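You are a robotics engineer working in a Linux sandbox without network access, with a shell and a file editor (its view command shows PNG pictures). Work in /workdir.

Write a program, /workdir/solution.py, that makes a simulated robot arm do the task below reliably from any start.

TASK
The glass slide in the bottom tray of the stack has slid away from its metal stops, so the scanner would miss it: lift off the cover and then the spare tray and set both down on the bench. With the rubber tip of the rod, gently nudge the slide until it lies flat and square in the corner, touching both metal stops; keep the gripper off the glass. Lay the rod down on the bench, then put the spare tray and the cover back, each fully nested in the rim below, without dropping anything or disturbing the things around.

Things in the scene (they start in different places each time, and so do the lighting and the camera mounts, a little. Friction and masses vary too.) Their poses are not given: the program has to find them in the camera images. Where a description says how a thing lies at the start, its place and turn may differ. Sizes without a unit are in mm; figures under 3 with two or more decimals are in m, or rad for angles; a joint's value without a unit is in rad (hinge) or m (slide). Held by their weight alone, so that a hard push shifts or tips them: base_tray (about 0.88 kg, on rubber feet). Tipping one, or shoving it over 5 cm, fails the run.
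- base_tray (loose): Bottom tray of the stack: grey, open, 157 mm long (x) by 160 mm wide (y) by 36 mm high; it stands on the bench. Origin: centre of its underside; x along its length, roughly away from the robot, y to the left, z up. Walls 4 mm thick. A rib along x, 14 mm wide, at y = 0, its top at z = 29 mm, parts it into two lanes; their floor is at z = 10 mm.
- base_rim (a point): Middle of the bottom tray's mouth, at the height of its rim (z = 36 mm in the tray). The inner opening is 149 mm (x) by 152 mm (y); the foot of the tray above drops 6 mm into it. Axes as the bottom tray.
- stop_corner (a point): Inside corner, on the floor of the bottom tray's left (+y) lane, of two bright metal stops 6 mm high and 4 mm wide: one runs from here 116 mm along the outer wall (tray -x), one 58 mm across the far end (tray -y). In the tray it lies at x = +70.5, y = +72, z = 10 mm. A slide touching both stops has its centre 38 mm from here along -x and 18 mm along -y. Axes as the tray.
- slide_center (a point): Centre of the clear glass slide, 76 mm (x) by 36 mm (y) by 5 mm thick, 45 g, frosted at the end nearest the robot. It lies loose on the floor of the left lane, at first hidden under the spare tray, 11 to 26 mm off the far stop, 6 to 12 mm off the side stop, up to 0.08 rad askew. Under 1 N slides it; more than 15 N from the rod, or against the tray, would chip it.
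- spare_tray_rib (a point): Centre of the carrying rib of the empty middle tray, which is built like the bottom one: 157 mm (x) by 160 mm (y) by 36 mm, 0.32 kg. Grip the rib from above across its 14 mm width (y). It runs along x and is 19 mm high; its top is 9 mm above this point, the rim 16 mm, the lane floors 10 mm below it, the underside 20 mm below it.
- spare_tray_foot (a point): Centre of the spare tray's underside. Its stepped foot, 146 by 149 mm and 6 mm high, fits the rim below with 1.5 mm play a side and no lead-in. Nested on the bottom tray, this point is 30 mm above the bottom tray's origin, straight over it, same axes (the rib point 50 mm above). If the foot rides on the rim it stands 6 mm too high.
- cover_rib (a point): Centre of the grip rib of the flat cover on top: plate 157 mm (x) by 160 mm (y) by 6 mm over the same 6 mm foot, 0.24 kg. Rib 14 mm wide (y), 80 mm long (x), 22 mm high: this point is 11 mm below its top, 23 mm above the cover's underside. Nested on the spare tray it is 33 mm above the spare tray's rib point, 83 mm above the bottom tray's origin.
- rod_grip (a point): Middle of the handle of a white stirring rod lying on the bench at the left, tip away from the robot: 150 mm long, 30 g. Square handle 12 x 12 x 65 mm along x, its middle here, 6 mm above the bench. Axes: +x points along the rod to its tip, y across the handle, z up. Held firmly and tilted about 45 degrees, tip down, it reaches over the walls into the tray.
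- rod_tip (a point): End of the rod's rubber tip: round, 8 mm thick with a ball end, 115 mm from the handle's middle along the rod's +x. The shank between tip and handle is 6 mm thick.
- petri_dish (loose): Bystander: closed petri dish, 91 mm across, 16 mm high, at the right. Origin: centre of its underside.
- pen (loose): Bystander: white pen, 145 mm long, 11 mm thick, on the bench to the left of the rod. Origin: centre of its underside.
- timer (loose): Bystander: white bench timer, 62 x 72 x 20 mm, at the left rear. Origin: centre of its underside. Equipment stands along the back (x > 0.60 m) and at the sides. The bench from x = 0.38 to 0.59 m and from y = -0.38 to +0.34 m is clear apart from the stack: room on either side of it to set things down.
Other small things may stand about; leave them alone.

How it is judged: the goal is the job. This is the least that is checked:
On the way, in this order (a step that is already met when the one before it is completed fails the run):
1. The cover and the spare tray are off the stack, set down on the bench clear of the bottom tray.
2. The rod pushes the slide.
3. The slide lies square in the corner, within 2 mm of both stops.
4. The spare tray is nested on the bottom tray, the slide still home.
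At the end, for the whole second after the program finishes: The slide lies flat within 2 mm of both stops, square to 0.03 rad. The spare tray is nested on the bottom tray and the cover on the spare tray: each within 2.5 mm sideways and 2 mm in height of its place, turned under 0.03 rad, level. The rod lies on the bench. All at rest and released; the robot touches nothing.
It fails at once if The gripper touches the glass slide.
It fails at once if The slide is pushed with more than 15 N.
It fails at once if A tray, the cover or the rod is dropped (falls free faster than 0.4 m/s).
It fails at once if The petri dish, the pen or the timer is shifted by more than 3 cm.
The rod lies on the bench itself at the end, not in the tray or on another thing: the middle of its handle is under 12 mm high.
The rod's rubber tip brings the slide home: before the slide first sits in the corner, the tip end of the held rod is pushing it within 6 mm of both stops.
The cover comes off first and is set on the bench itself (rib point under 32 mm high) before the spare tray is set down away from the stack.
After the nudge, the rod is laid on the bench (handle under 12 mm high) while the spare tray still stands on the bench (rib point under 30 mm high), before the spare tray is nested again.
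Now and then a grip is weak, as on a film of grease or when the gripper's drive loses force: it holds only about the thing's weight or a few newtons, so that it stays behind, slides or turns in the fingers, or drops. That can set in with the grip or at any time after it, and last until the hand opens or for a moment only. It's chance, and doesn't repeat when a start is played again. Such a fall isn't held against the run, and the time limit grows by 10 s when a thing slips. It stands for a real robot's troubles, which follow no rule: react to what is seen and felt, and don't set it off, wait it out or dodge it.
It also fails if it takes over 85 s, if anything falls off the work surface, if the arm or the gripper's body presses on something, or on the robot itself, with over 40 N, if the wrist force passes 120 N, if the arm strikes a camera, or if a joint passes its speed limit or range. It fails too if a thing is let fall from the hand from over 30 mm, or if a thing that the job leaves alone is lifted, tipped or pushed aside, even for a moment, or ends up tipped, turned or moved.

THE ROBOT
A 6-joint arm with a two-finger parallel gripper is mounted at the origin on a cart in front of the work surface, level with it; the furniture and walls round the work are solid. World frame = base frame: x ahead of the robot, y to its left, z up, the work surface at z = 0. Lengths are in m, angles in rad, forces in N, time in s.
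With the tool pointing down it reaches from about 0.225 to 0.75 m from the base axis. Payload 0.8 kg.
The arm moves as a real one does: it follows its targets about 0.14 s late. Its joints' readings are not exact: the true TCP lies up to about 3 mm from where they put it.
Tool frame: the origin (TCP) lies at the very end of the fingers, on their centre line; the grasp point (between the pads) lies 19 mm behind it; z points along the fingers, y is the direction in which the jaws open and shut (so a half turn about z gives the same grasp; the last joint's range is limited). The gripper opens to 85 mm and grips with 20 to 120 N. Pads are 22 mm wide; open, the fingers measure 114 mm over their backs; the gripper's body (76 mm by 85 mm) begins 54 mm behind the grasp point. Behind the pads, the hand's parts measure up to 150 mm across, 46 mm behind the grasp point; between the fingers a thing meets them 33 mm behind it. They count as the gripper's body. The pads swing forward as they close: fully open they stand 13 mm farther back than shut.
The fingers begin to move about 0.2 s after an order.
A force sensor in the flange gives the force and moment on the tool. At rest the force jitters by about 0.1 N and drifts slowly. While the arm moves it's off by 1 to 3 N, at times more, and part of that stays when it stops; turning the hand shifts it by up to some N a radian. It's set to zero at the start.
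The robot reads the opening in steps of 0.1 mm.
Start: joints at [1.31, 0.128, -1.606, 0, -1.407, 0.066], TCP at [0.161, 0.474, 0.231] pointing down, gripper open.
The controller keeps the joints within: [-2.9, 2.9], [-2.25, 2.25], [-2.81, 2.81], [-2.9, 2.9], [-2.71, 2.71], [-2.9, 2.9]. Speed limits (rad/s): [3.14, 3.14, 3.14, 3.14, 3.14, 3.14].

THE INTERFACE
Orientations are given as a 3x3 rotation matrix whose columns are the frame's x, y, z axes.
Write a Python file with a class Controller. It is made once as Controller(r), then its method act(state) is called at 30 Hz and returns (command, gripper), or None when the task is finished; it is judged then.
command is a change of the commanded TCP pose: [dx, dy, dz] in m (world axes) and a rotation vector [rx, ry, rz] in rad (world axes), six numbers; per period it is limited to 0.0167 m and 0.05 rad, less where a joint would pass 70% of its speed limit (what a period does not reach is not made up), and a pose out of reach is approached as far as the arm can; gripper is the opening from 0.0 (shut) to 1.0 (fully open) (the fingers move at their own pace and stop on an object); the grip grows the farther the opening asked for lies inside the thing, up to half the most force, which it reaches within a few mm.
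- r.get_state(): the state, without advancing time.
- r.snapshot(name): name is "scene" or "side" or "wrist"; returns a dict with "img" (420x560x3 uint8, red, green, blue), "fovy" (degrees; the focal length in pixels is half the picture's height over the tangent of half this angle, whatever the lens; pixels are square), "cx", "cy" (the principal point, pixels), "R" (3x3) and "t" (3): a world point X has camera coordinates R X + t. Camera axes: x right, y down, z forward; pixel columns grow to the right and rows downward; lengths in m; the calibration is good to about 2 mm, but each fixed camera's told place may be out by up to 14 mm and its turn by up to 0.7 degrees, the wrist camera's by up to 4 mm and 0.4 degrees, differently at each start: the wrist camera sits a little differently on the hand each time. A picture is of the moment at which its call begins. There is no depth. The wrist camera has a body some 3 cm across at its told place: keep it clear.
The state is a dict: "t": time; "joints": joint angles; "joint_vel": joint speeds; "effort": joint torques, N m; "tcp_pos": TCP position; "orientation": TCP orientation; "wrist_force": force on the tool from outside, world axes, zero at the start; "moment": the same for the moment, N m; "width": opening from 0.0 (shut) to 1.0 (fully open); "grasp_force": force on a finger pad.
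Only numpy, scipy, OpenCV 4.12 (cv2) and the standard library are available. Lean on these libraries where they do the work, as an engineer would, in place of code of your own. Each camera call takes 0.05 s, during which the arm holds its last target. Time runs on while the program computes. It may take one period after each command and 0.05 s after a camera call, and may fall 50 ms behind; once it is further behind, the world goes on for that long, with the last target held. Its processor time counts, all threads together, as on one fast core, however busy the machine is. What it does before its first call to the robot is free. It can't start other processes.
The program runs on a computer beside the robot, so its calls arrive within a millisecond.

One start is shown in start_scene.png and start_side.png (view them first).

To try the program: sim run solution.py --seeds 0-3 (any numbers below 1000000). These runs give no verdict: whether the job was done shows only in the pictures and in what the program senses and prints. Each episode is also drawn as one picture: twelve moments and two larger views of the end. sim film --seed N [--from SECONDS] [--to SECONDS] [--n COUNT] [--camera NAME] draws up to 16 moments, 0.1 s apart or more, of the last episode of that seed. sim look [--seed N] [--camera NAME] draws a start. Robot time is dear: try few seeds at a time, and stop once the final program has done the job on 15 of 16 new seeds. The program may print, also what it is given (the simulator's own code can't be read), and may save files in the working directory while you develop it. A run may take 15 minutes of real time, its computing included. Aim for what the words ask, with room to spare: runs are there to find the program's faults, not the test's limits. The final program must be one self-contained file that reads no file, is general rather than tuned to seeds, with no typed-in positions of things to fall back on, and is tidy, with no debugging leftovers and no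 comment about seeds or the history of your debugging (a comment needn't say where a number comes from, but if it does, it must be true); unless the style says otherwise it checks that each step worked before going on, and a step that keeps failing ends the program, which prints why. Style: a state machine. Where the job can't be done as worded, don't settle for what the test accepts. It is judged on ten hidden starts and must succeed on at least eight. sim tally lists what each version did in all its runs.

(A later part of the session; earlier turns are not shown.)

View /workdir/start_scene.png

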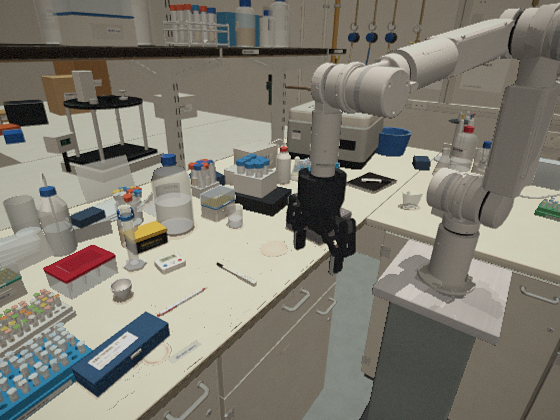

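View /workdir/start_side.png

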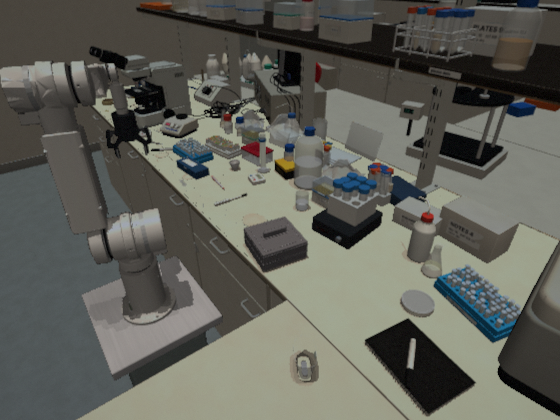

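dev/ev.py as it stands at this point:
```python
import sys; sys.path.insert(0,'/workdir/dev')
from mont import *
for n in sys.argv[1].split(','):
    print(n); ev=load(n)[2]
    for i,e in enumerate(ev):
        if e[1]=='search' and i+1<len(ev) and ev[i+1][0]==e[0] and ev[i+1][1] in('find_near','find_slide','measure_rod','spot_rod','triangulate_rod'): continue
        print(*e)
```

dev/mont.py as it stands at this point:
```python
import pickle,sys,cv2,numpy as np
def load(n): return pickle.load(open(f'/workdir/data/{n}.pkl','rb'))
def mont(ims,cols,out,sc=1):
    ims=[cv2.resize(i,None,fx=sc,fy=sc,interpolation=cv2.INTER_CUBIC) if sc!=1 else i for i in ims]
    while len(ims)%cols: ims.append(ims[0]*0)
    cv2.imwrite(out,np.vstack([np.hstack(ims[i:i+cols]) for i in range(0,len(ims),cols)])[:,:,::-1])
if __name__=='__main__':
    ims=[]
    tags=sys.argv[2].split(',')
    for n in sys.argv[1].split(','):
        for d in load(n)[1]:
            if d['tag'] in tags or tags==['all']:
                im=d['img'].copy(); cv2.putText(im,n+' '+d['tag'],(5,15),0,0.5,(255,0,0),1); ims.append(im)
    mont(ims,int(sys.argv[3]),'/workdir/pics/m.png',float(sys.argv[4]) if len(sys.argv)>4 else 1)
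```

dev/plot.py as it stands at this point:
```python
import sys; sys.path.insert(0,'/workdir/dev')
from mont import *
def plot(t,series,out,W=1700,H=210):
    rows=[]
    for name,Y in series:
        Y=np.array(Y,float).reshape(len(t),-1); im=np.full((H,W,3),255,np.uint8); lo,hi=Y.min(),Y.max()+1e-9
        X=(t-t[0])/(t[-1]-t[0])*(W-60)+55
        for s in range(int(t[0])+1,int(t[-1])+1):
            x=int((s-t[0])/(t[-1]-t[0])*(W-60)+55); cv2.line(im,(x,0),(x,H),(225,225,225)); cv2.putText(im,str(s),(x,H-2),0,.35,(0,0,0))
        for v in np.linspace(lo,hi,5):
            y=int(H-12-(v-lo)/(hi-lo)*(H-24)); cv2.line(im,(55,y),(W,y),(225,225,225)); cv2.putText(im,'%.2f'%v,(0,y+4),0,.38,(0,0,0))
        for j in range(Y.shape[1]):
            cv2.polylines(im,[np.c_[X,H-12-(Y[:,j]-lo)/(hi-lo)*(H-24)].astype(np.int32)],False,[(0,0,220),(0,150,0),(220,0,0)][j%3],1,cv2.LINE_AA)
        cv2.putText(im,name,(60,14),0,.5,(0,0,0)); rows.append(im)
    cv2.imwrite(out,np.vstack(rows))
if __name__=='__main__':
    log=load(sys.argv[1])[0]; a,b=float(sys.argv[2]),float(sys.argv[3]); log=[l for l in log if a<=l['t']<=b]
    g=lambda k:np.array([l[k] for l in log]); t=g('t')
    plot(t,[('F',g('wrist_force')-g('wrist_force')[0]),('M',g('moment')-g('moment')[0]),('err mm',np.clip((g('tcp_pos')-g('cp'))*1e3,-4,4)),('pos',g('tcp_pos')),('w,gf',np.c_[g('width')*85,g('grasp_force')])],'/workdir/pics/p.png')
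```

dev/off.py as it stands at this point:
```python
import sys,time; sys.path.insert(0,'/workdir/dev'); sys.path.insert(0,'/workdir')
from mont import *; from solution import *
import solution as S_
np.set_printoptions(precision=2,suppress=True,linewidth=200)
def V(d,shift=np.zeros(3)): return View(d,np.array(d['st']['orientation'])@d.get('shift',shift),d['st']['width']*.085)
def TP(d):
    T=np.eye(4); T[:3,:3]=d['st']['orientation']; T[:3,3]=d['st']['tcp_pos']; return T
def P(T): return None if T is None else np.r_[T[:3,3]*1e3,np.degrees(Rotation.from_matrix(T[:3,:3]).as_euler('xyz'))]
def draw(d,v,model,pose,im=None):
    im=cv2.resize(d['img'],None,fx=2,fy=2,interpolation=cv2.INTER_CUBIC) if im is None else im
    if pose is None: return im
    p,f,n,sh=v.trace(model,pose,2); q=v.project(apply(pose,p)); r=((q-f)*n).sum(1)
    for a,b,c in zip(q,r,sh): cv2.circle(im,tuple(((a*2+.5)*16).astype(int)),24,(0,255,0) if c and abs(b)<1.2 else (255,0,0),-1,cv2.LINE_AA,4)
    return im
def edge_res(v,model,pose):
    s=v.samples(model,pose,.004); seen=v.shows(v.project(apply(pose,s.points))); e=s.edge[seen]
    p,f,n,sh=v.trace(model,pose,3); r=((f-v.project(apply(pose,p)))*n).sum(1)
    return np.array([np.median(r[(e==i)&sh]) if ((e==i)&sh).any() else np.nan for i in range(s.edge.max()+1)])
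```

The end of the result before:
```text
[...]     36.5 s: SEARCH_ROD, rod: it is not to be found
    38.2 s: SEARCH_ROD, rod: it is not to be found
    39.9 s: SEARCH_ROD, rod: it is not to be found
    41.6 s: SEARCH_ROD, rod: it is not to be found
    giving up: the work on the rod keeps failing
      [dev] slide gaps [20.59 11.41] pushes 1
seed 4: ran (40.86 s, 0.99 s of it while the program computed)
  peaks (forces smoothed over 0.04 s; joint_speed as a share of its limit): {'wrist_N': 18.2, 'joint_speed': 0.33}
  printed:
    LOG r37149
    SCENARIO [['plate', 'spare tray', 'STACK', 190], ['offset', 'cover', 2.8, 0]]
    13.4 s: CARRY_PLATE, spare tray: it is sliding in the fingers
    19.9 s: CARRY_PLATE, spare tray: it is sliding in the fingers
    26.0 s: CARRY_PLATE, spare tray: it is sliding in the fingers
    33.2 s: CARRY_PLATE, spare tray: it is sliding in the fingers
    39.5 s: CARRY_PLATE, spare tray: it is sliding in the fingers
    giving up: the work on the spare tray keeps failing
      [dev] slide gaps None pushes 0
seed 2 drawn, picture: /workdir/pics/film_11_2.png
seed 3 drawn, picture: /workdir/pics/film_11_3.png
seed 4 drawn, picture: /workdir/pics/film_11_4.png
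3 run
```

```bash
cd /workdir; python3 dev/ev.py r37149 | head -40; python3 dev/ev.py r63571; python3 dev/ev.py r26361 | tail -45; python3 dev/mont.py r37149 all 6 0.55; cp pics/m.png pics/m1.png;  python3 dev/mont.py r63571 all 7 0.5; cp pics/m.png pics/m2.png; python3 dev/mont.py r26361 all 6 0.55; python3 dev/plot.py r37149 10 21
```

View /workdir/pics/m1.png

View /workdir/pics/m2.png

View /workdir/pics/m.png

```text
r37149
0.0 finger_offset 0.00029666733448836444
0.0 STATE SURVEY
2.32 search [469.7, 4.5, 60.2, 0.0, 0.0, -8.5]
2.32 STATE GRIP_PLATE
3.29 find_near [469.7, 4.7, 59.4, -0.0, -0.1, -8.4]
4.61 STATE CARRY_PLATE
5.24 search [469.2, 5.1, 81.3, 0.0, -0.1, -8.3]
6.96 search [485.0, 219.3, 16.5, -0.0, -0.0, 0.0]
6.96 STATE SET_PLATE_DOWN
8.51 STATE CHECK_PLATE
9.18 find_near [484.5, 219.6, -0.7, 0.0, -0.0, 0.0]
9.18 STATE GRIP_PLATE
10.49 find_near [469.3, 4.8, 30.1, -0.0, -0.1, -8.4]
12.01 STATE CARRY_PLATE
12.64 search [470.9, 4.2, 46.9, 0.0, -6.5, -8.3]
13.36 STATE RECOVER
14.82 STATE SEARCH_PLATE
15.82 search [469.5, 4.8, 31.1, -0.0, -0.2, -8.4]
17.04 find_near [469.7, 4.9, 30.1, 0.0, -0.1, -8.3]
17.04 find_near [469.7, 4.7, 20.9, 0.0, 0.4, -8.3]
17.04 STATE GRIP_PLATE
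18.61 STATE CARRY_PLATE
19.24 search [471.1, 4.2, 46.5, 0.0, -5.7, -8.3]
19.93 STATE RECOVER
21.43 STATE SEARCH_PLATE
22.43 search [469.7, 4.7, 31.1, -0.2, -0.1, -8.3]
23.57 find_near [470.0, 4.6, 21.1, -0.0, 0.5, -8.3]
23.57 STATE GRIP_PLATE
24.05 find_near [470.0, 4.8, 30.0, -0.0, -0.1, -8.2]
25.47 STATE CARRY_PLATE
26.03 search [471.3, 4.6, 46.3, -0.0, -5.6, -8.1]
26.03 STATE RECOVER
28.12 STATE SEARCH_PLATE
29.18 search [469.4, 4.8, 30.7, 0.1, -0.0, -8.2]
30.34 find_near [469.8, 4.9, 30.1, 0.0, -0.1, -8.1]
30.34 find_near [469.8, 4.8, 20.9, -0.0, 0.4, -8.2]
30.34 STATE GRIP_PLATE
31.91 STATE CARRY_PLATE
32.54 search [471.2, 3.9, 46.5, -0.1, -5.5, -8.0]
r63571
0.0 finger_offset 0.0008316946557892866
0.0 STATE SURVEY
2.32 search [494.6, -7.1, 63.1, 0.0, 0.0, -1.4]
2.32 STATE GRIP_PLATE
3.3 find_near [495.0, -6.4, 59.3, -0.0, -0.1, -1.4]
4.62 STATE CARRY_PLATE
5.25 search [494.5, -6.9, 81.3, -0.0, -0.3, -1.5]
6.23 STATE RECOVER
7.3 STATE SEARCH_PLATE
8.17 search [487.7, 154.5, -1.2, -0.0, 0.5, -1.4]
9.42 find_near [487.6, 155.5, -1.0, -0.0, 0.3, -1.4]
9.42 find_near [487.6, 155.5, -1.0, -0.0, 0.3, -1.4]
9.42 STATE GRIP_PLATE
10.78 STATE CARRY_PLATE
12.02 search [488.2, 155.0, 82.6, 0.0, -0.4, -1.6]
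13.2 search [485.0, 208.8, 16.4, 0.0, -0.2, 0.1]
13.2 STATE SET_PLATE_DOWN
14.75 STATE CHECK_PLATE
15.42 find_near [485.3, 207.0, -0.9, -0.0, -0.3, -0.0]
15.42 STATE GRIP_PLATE
16.73 find_near [494.7, -5.3, 30.0, 0.0, -0.2, -1.5]
18.22 STATE CARRY_PLATE
18.85 search [495.9, -5.7, 46.2, 0.1, -5.7, -1.7]
19.53 STATE RECOVER
21.03 STATE SEARCH_PLATE
22.03 search [495.0, -6.5, 31.1, -0.1, -0.2, -1.5]
23.18 find_near [495.1, -5.8, 30.1, 0.0, -0.2, -1.5]
23.18 find_near [495.1, -5.8, 30.1, -0.0, -0.2, -1.5]
23.18 STATE GRIP_PLATE
24.74 STATE CARRY_PLATE
25.38 search [496.4, -6.2, 46.3, 0.0, -5.6, -1.7]
26.06 STATE RECOVER
27.59 STATE SEARCH_PLATE
28.59 search [496.0, -7.0, 31.1, -0.4, -0.2, -1.5]
29.77 find_near [496.2, -6.2, 30.1, 0.0, -0.3, -1.5]
29.77 find_near [496.2, -6.2, 30.1, 0.0, -0.2, -1.5]
29.77 STATE GRIP_PLATE
31.34 STATE CARRY_PLATE
31.98 search [496.0, -6.7, 51.1, 0.0, -0.0, -1.7]
33.59 search [484.9, -221.9, 16.0, 0.0, -0.1, 0.1]
33.59 STATE SET_PLATE_DOWN
35.17 STATE CHECK_PLATE
35.91 find_near [485.2, -222.6, -0.2, 0.0, -0.2, 0.0]
35.91 STATE FIND_ROD
38.69 spot_rod [463.5, 429.6, 6.0, 0.0, 0.0, 22.9]
38.69 STATE GRIP_ROD
40.04 measure_rod [464.1, 430.3, 6.0, 0.0, 0.0, 22.9]
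41.89 measure_rod [464.1, 429.7, 6.0, 0.0, 0.0, 22.8]
41.89 collar_offset -0.08351778215334384
42.67 collar_offset -0.05450981224050653
42.67 STATE INSPECT_SLIDE
44.59 collar_offset 0.022769503798089192
44.59 find_near [494.1, -6.7, 1.5, 0.0, 0.0, -1.5]
44.59 find_slide [8.6, 42.9, 10.0, 0.0, 0.0, -0.5]
44.59 STATE PUSH_SLIDE
47.71 STATE INSPECT_SLIDE
49.94 collar_offset 0.0030830026096464445
49.94 find_near [497.6, -10.0, 1.9, 0.0, 0.0, -1.4]
49.94 find_slide [8.3, 54.5, 10.0, 0.0, 0.0, -0.3]
49.94 STATE PUSH_SLIDE
52.62 STATE RECOVER
53.62 STATE SEARCH_ROD
55.69 spot_rod [424.4, -74.2, 18.0, 0.0, 0.0, 64.5]
56.91 triangulate_rod None
56.91 STATE RECOVER
57.59 STATE SEARCH_ROD
58.46 spot_rod None
58.46 STATE RECOVER
59.41 STATE SEARCH_ROD
60.04 spot_rod [445.9, -60.8, 18.0, 0.0, 0.0, 77.3]
61.18 triangulate_rod [450.1, -60.7, 38.6, 0.1, 12.1, 79.6]
61.18 STATE GRIP_ROD
63.47 measure_rod [452.6, -61.7, 38.7, 0.2, 12.1, 79.9]
65.35 measure_rod None
65.35 search [452.2, -66.3, 29.0, 0.2, -6.2, 79.8]
65.35 STATE LAY_ROD
69.05 STATE CHECK_ROD
69.82 measure_rod [464.5, 434.4, 6.0, 0.0, 0.0, 32.1]
69.82 STATE GRIP_ROD
71.17 measure_rod [466.5, 432.5, 6.0, 0.0, 0.0, 33.6]
73.02 measure_rod [466.9, 432.1, 6.0, 0.0, 0.0, 33.6]
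73.02 collar_offset -0.06425658206318703
73.8 collar_offset -0.08885619105335549
73.8 STATE INSPECT_SLIDE
75.82 collar_offset 0.07375953914091404
75.82 find_near [497.6, -10.0, 1.9, 0.0, 0.0, -1.4]
75.82 find_slide [14.6, 54.4, 10.0, 0.0, 0.0, -0.1]
75.82 STATE PUSH_SLIDE
79.07 STATE INSPECT_SLIDE
79.8 collar_offset 0.011260900090850366
79.8 find_near [497.8, -10.1, 1.6, 0.0, 0.0, -1.4]
79.8 find_slide [32.9, 54.5, 10.0, 0.0, 0.0, -0.3]
79.8 STATE LAY_ROD
7.05 search [485.2, 197.9, 16.5, -0.0, 0.0, -0.0]
7.05 STATE SET_PLATE_DOWN
8.57 STATE CHECK_PLATE
9.23 find_near [485.4, 198.6, -0.6, -0.0, -0.1, 0.0]
9.23 STATE GRIP_PLATE
10.58 find_near [430.1, -17.2, 30.0, -0.0, -0.1, 1.8]
12.1 STATE CARRY_PLATE
12.73 search [430.0, -17.6, 51.1, 0.0, -0.1, 1.8]
13.75 STATE RECOVER
14.82 STATE SEARCH_PLATE
15.82 search [458.5, -141.0, 23.2, 17.8, 0.1, 1.7]
17.0 find_near [458.6, -140.2, 22.1, 17.8, 0.0, 1.8]
17.0 find_near [458.5, -140.2, 22.1, 17.8, 0.1, 1.8]
17.0 STATE GRIP_PLATE
18.57 STATE CARRY_PLATE
19.73 search [459.1, -140.3, 62.6, 0.0, -0.1, 1.8]
20.98 search [484.1, -232.0, 15.1, -0.0, 0.0, 0.1]
20.98 STATE SET_PLATE_DOWN
22.53 STATE CHECK_PLATE
23.3 find_near [485.9, -231.5, 0.0, 0.0, 0.0, -0.0]
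23.3 STATE FIND_ROD
26.12 spot_rod [428.9, 439.8, 6.0, 0.0, 0.0, 1.3]
26.12 STATE GRIP_ROD
27.3 measure_rod [429.9, 439.9, 6.0, 0.0, 0.0, 1.5]
29.15 measure_rod [429.9, 439.1, 6.0, 0.0, 0.0, 1.8]
29.15 collar_offset -0.4674058865934524
29.9 collar_offset -0.4741691770190017
29.9 STATE INSPECT_SLIDE
31.88 collar_offset -0.4312803557155561
31.88 find_near [429.8, -17.5, 0.5, 0.0, 0.0, 1.6]
31.88 find_slide [13.2, 45.4, 10.0, 0.0, 0.0, 4.2]
31.88 STATE PUSH_SLIDE
34.37 STATE RECOVER
35.37 STATE SEARCH_ROD
36.47 spot_rod None
36.47 STATE RECOVER
37.58 STATE SEARCH_ROD
38.22 spot_rod None
38.22 STATE RECOVER
39.31 STATE SEARCH_ROD
39.94 spot_rod None
39.94 STATE RECOVER
41.01 STATE SEARCH_ROD
41.64 spot_rod None
41.64 STATE FAILED
```

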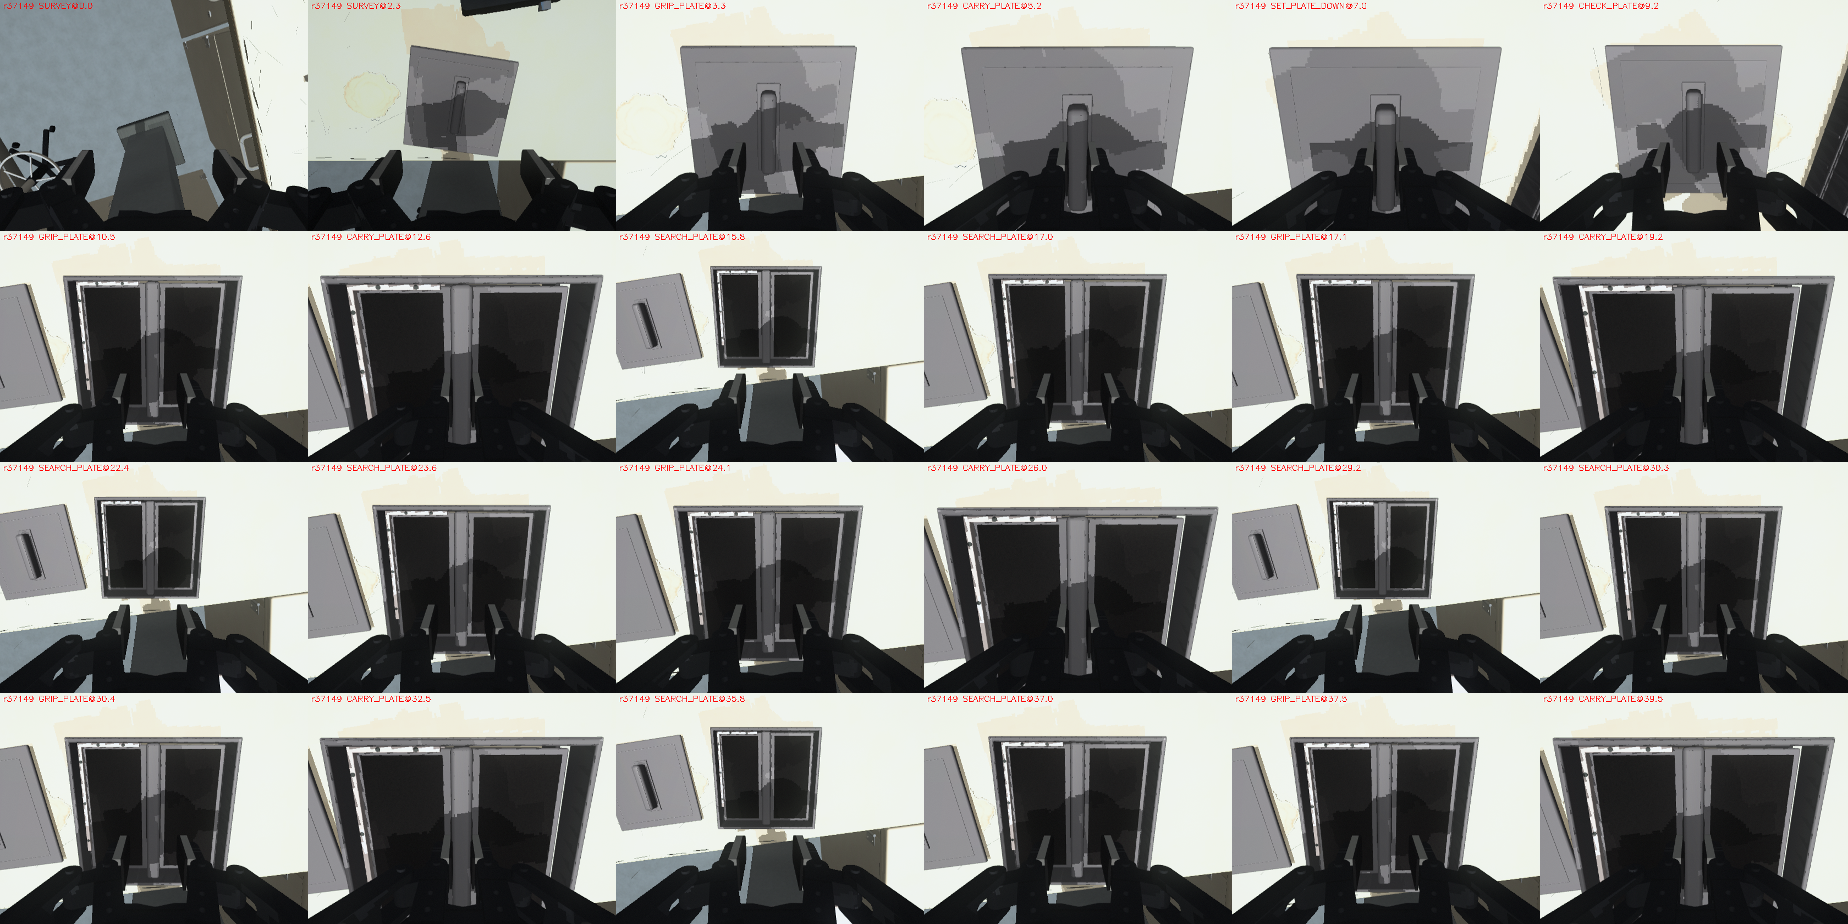

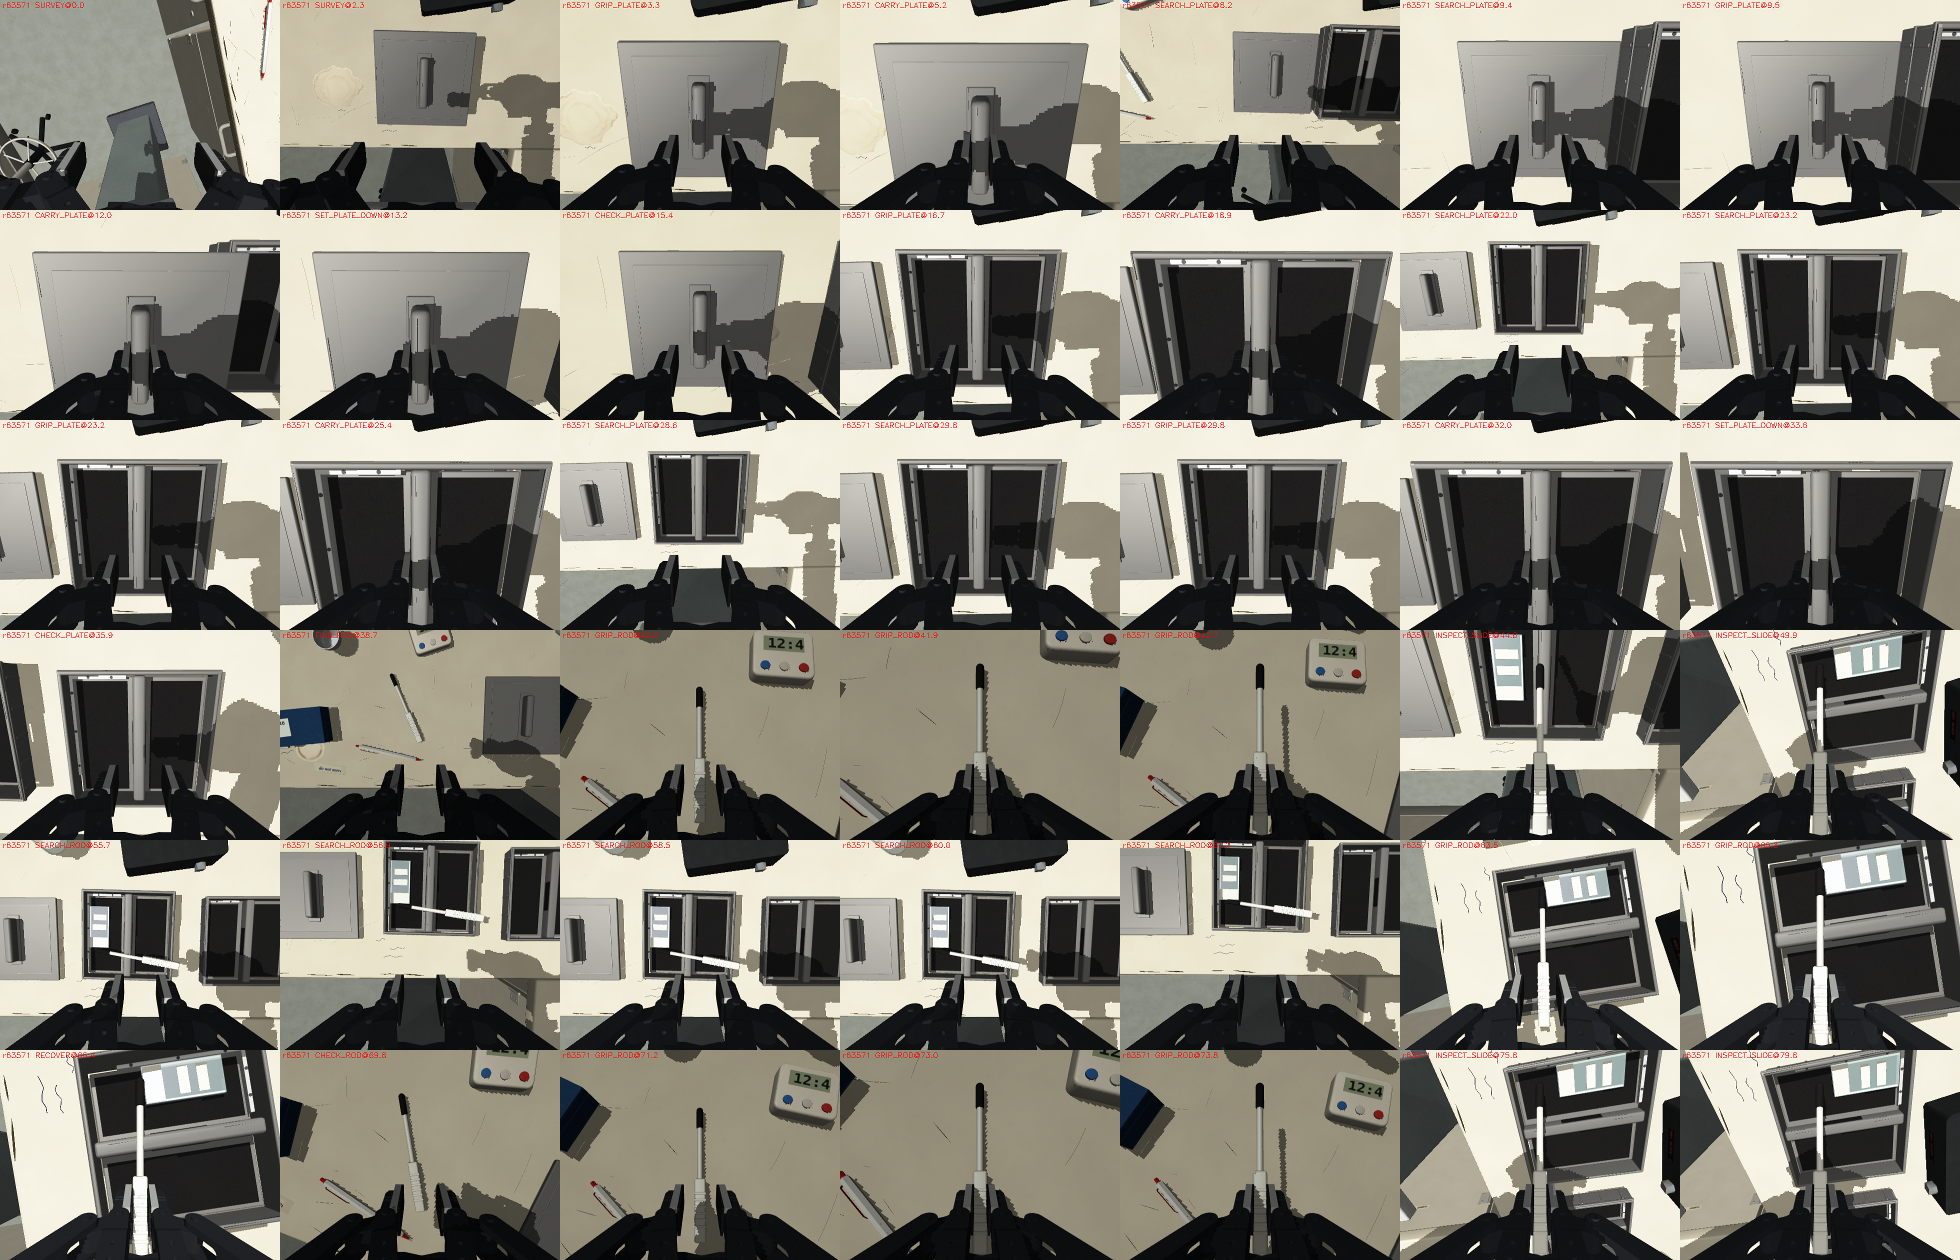

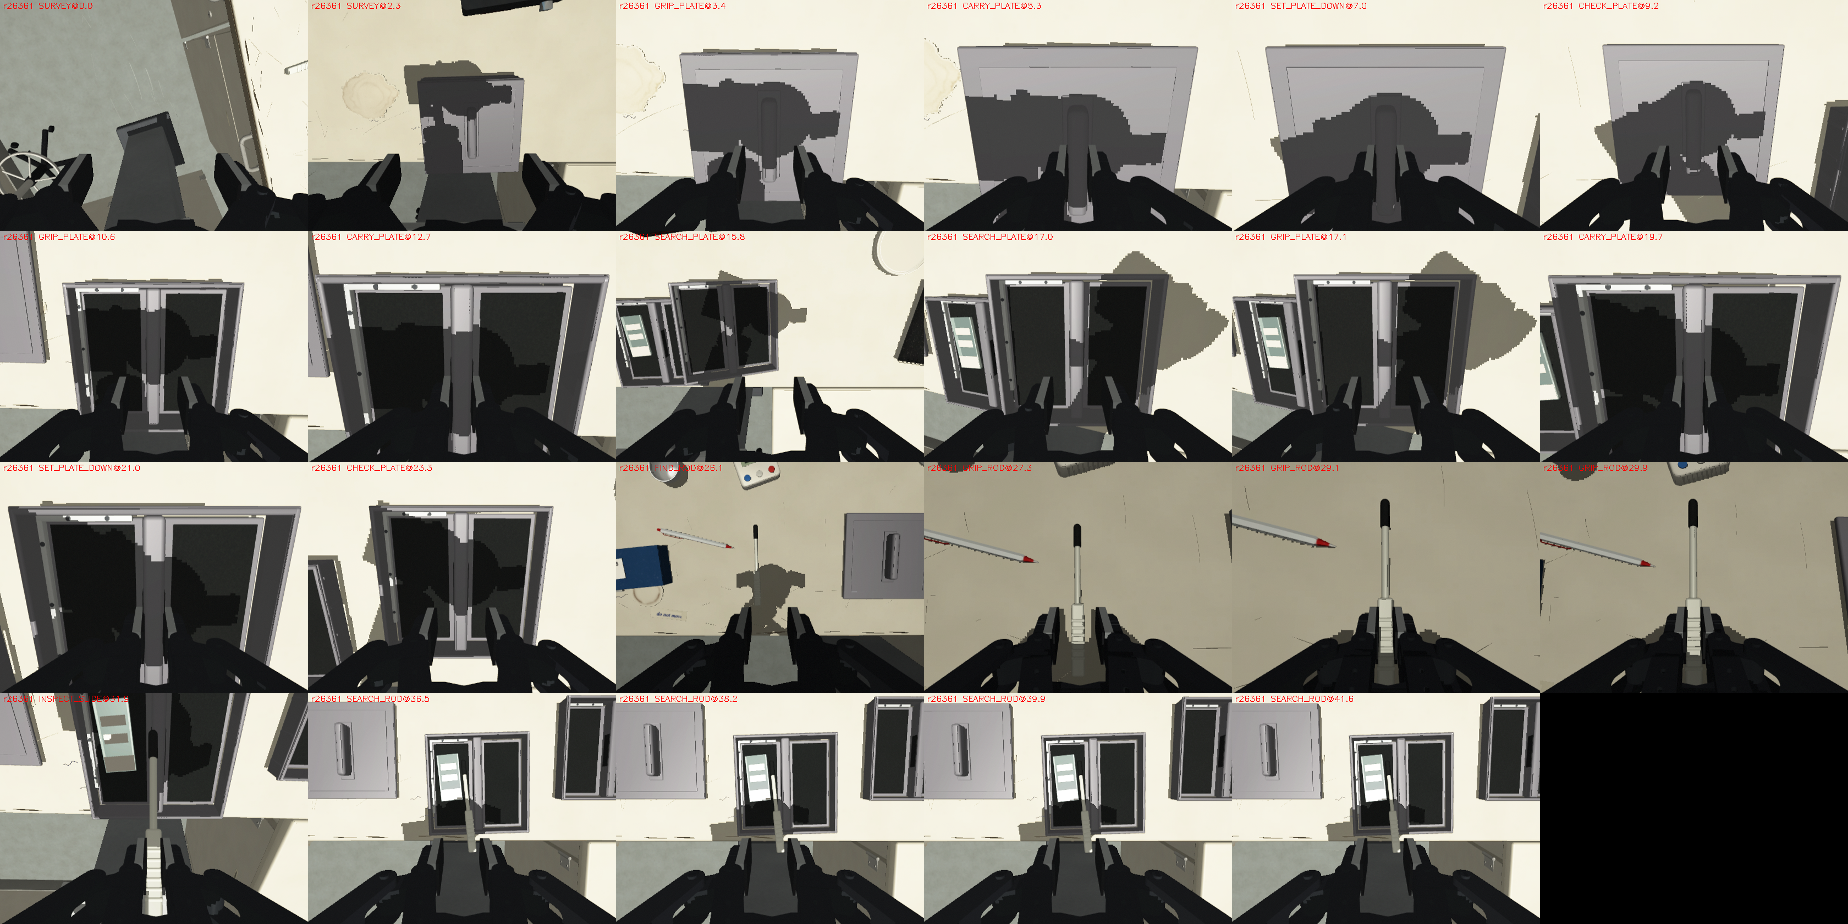

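```bash
cd /workdir/dev; cat > t4.py <<'E'
from off import *
def shot(n,t): return min(load(n)[1],key=lambda d:abs(d['st']['t']-t))
ims=[]
d=shot('r37149',12.6); v=V(d); g=TP(d)@d['held']
rib=frame(z=.0225); slips=grid(x=span(0.008, 0.002), z=np.arange(-0.016, 0.007, 0.002), pitch=span(0.5, 0.04)); poses=g@rib@slips@inv(rib)
sc=v.score(tray_model,poses,.003)
for i in np.argsort(-sc)[:12]: f=fit([v],tray_model,poses[i],PITCHED); print(P(slips[i]),round(sc[i],3),P(f.pose),round(f.support,2))
f=fit([v],tray_model,g,PITCHED); print(P(f.pose),f.support,edge_res(v,tray_model,f.pose))
ims.append(draw(d,v,tray_model,fit([v],tray_model,poses[sc.argmax()],PITCHED).pose))
d=shot('r37149',17.1); v=V(d); g=d['plate']
ims.append(draw(d,v,tray_model,find_near(v,tray_model,g,PITCHED)))
poses=g@grid(x=span(0.012, 0.003), y=span(0.012, 0.003), z=span(0.006, 0.006),yaw=span(0.06, 0.03)); sc=v.score(tray_model,poses,.003)
for i in np.argsort(-sc)[:8]: f=fit([v],tray_model,poses[i],PITCHED); print(P(inv(g)@poses[i]),round(sc[i],3),P(f.pose),round(f.support,2))
for n,t in (('r63571',55),('r26361',36.4)):
    d=shot(n,t); ims.append(cv2.resize(d['img'][60:340,100:473],(1120,840),interpolation=cv2.INTER_CUBIC))
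mont(ims,2,'/workdir/pics/m.png',.85)
E
python3 t4.py
```

View /workdir/pics/m.png

```text
[ 2.    0.   -4.    0.   -6.88  0.  ] -0.396 [470.92   4.19  46.95   0.02  -6.54  -8.26] 0.7
[ 0.    0.   -2.    0.   -2.29  0.  ] -0.4 [469.11   4.48  51.05   0.03  -0.05  -8.25] 1.0
[ 0.    0.   -6.    0.   -6.88  0.  ] -0.4 [470.73   4.19  46.44   0.02  -5.56  -8.27] 0.73
[-2.    0.   -2.    0.   -4.58  0.  ] -0.401 [469.1    4.48  51.05   0.04  -0.04  -8.25] 1.0
[-2.    0.   -6.    0.   -6.88  0.  ] -0.401 [470.74   4.2   46.43   0.02  -5.62  -8.27] 0.73
[ 0.    0.   -2.    0.   -4.58  0.  ] -0.404 [469.11   4.48  51.05   0.03  -0.05  -8.25] 1.0
[ 0.  0. -4.  0.  0.  0.] -0.404 [468.83   4.49  46.18   0.04   0.71  -8.27] 0.79
[-2.    0.   -4.    0.   -4.58  0.  ] -0.404 [469.1    4.48  51.05   0.04  -0.05  -8.25] 1.0
[ 4.  0. -6.  0.  0.  0.] -0.404 [474.12   3.69  45.13   0.04  -0.07  -8.27] 0.57
[ 0.    0.   -4.    0.   -2.29  0.  ] -0.405 [469.1    4.48  51.05   0.03  -0.05  -8.25] 1.0
[ 2.    0.   -6.    0.   -6.88  0.  ] -0.405 [470.72   4.2   46.4    0.02  -5.5   -8.27] 0.74
[ 2.    0.   -4.    0.   -4.58  0.  ] -0.405 [469.11   4.48  51.05   0.03  -0.05  -8.25] 1.0
[469.11   4.47  51.05   0.04  -0.05  -8.25] 1.0 [  nan  0.02  0.04 -0.02   nan -0.02 -0.09  0.35   nan  0.21]
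[0. 0. 0. 0. 0. 0.] -0.29 [469.73   4.92  30.05  -0.    -0.16  -8.3 ] 1.0
[ 0.  0. -6.  0.  0.  0.] -0.29 [469.73   4.73  20.87   0.     0.4   -8.29] 0.85
[0.   0.   0.   0.   0.   1.72] -0.297 [469.74   4.92  30.06   0.    -0.15  -8.3 ] 1.0
[ 0.    0.    0.    0.    0.   -1.72] -0.3 [469.73   4.92  30.06  -0.    -0.15  -8.3 ] 1.0
[ 0.    0.   -6.    0.    0.   -1.72] -0.301 [469.75   4.67  21.06  -0.     0.34  -8.31] 0.86
[ 0.    0.   -6.    0.    0.    1.72] -0.302 [469.74   4.75  20.94  -0.     0.42  -8.31] 0.85
[-3.    0.    0.    0.    0.    1.72] -0.329 [469.73   4.92  30.05   0.    -0.16  -8.3 ] 1.0
[-3.  0.  0.  0.  0.  0.] -0.338 [469.74   4.92  30.05  -0.    -0.15  -8.3 ] 1.0
```

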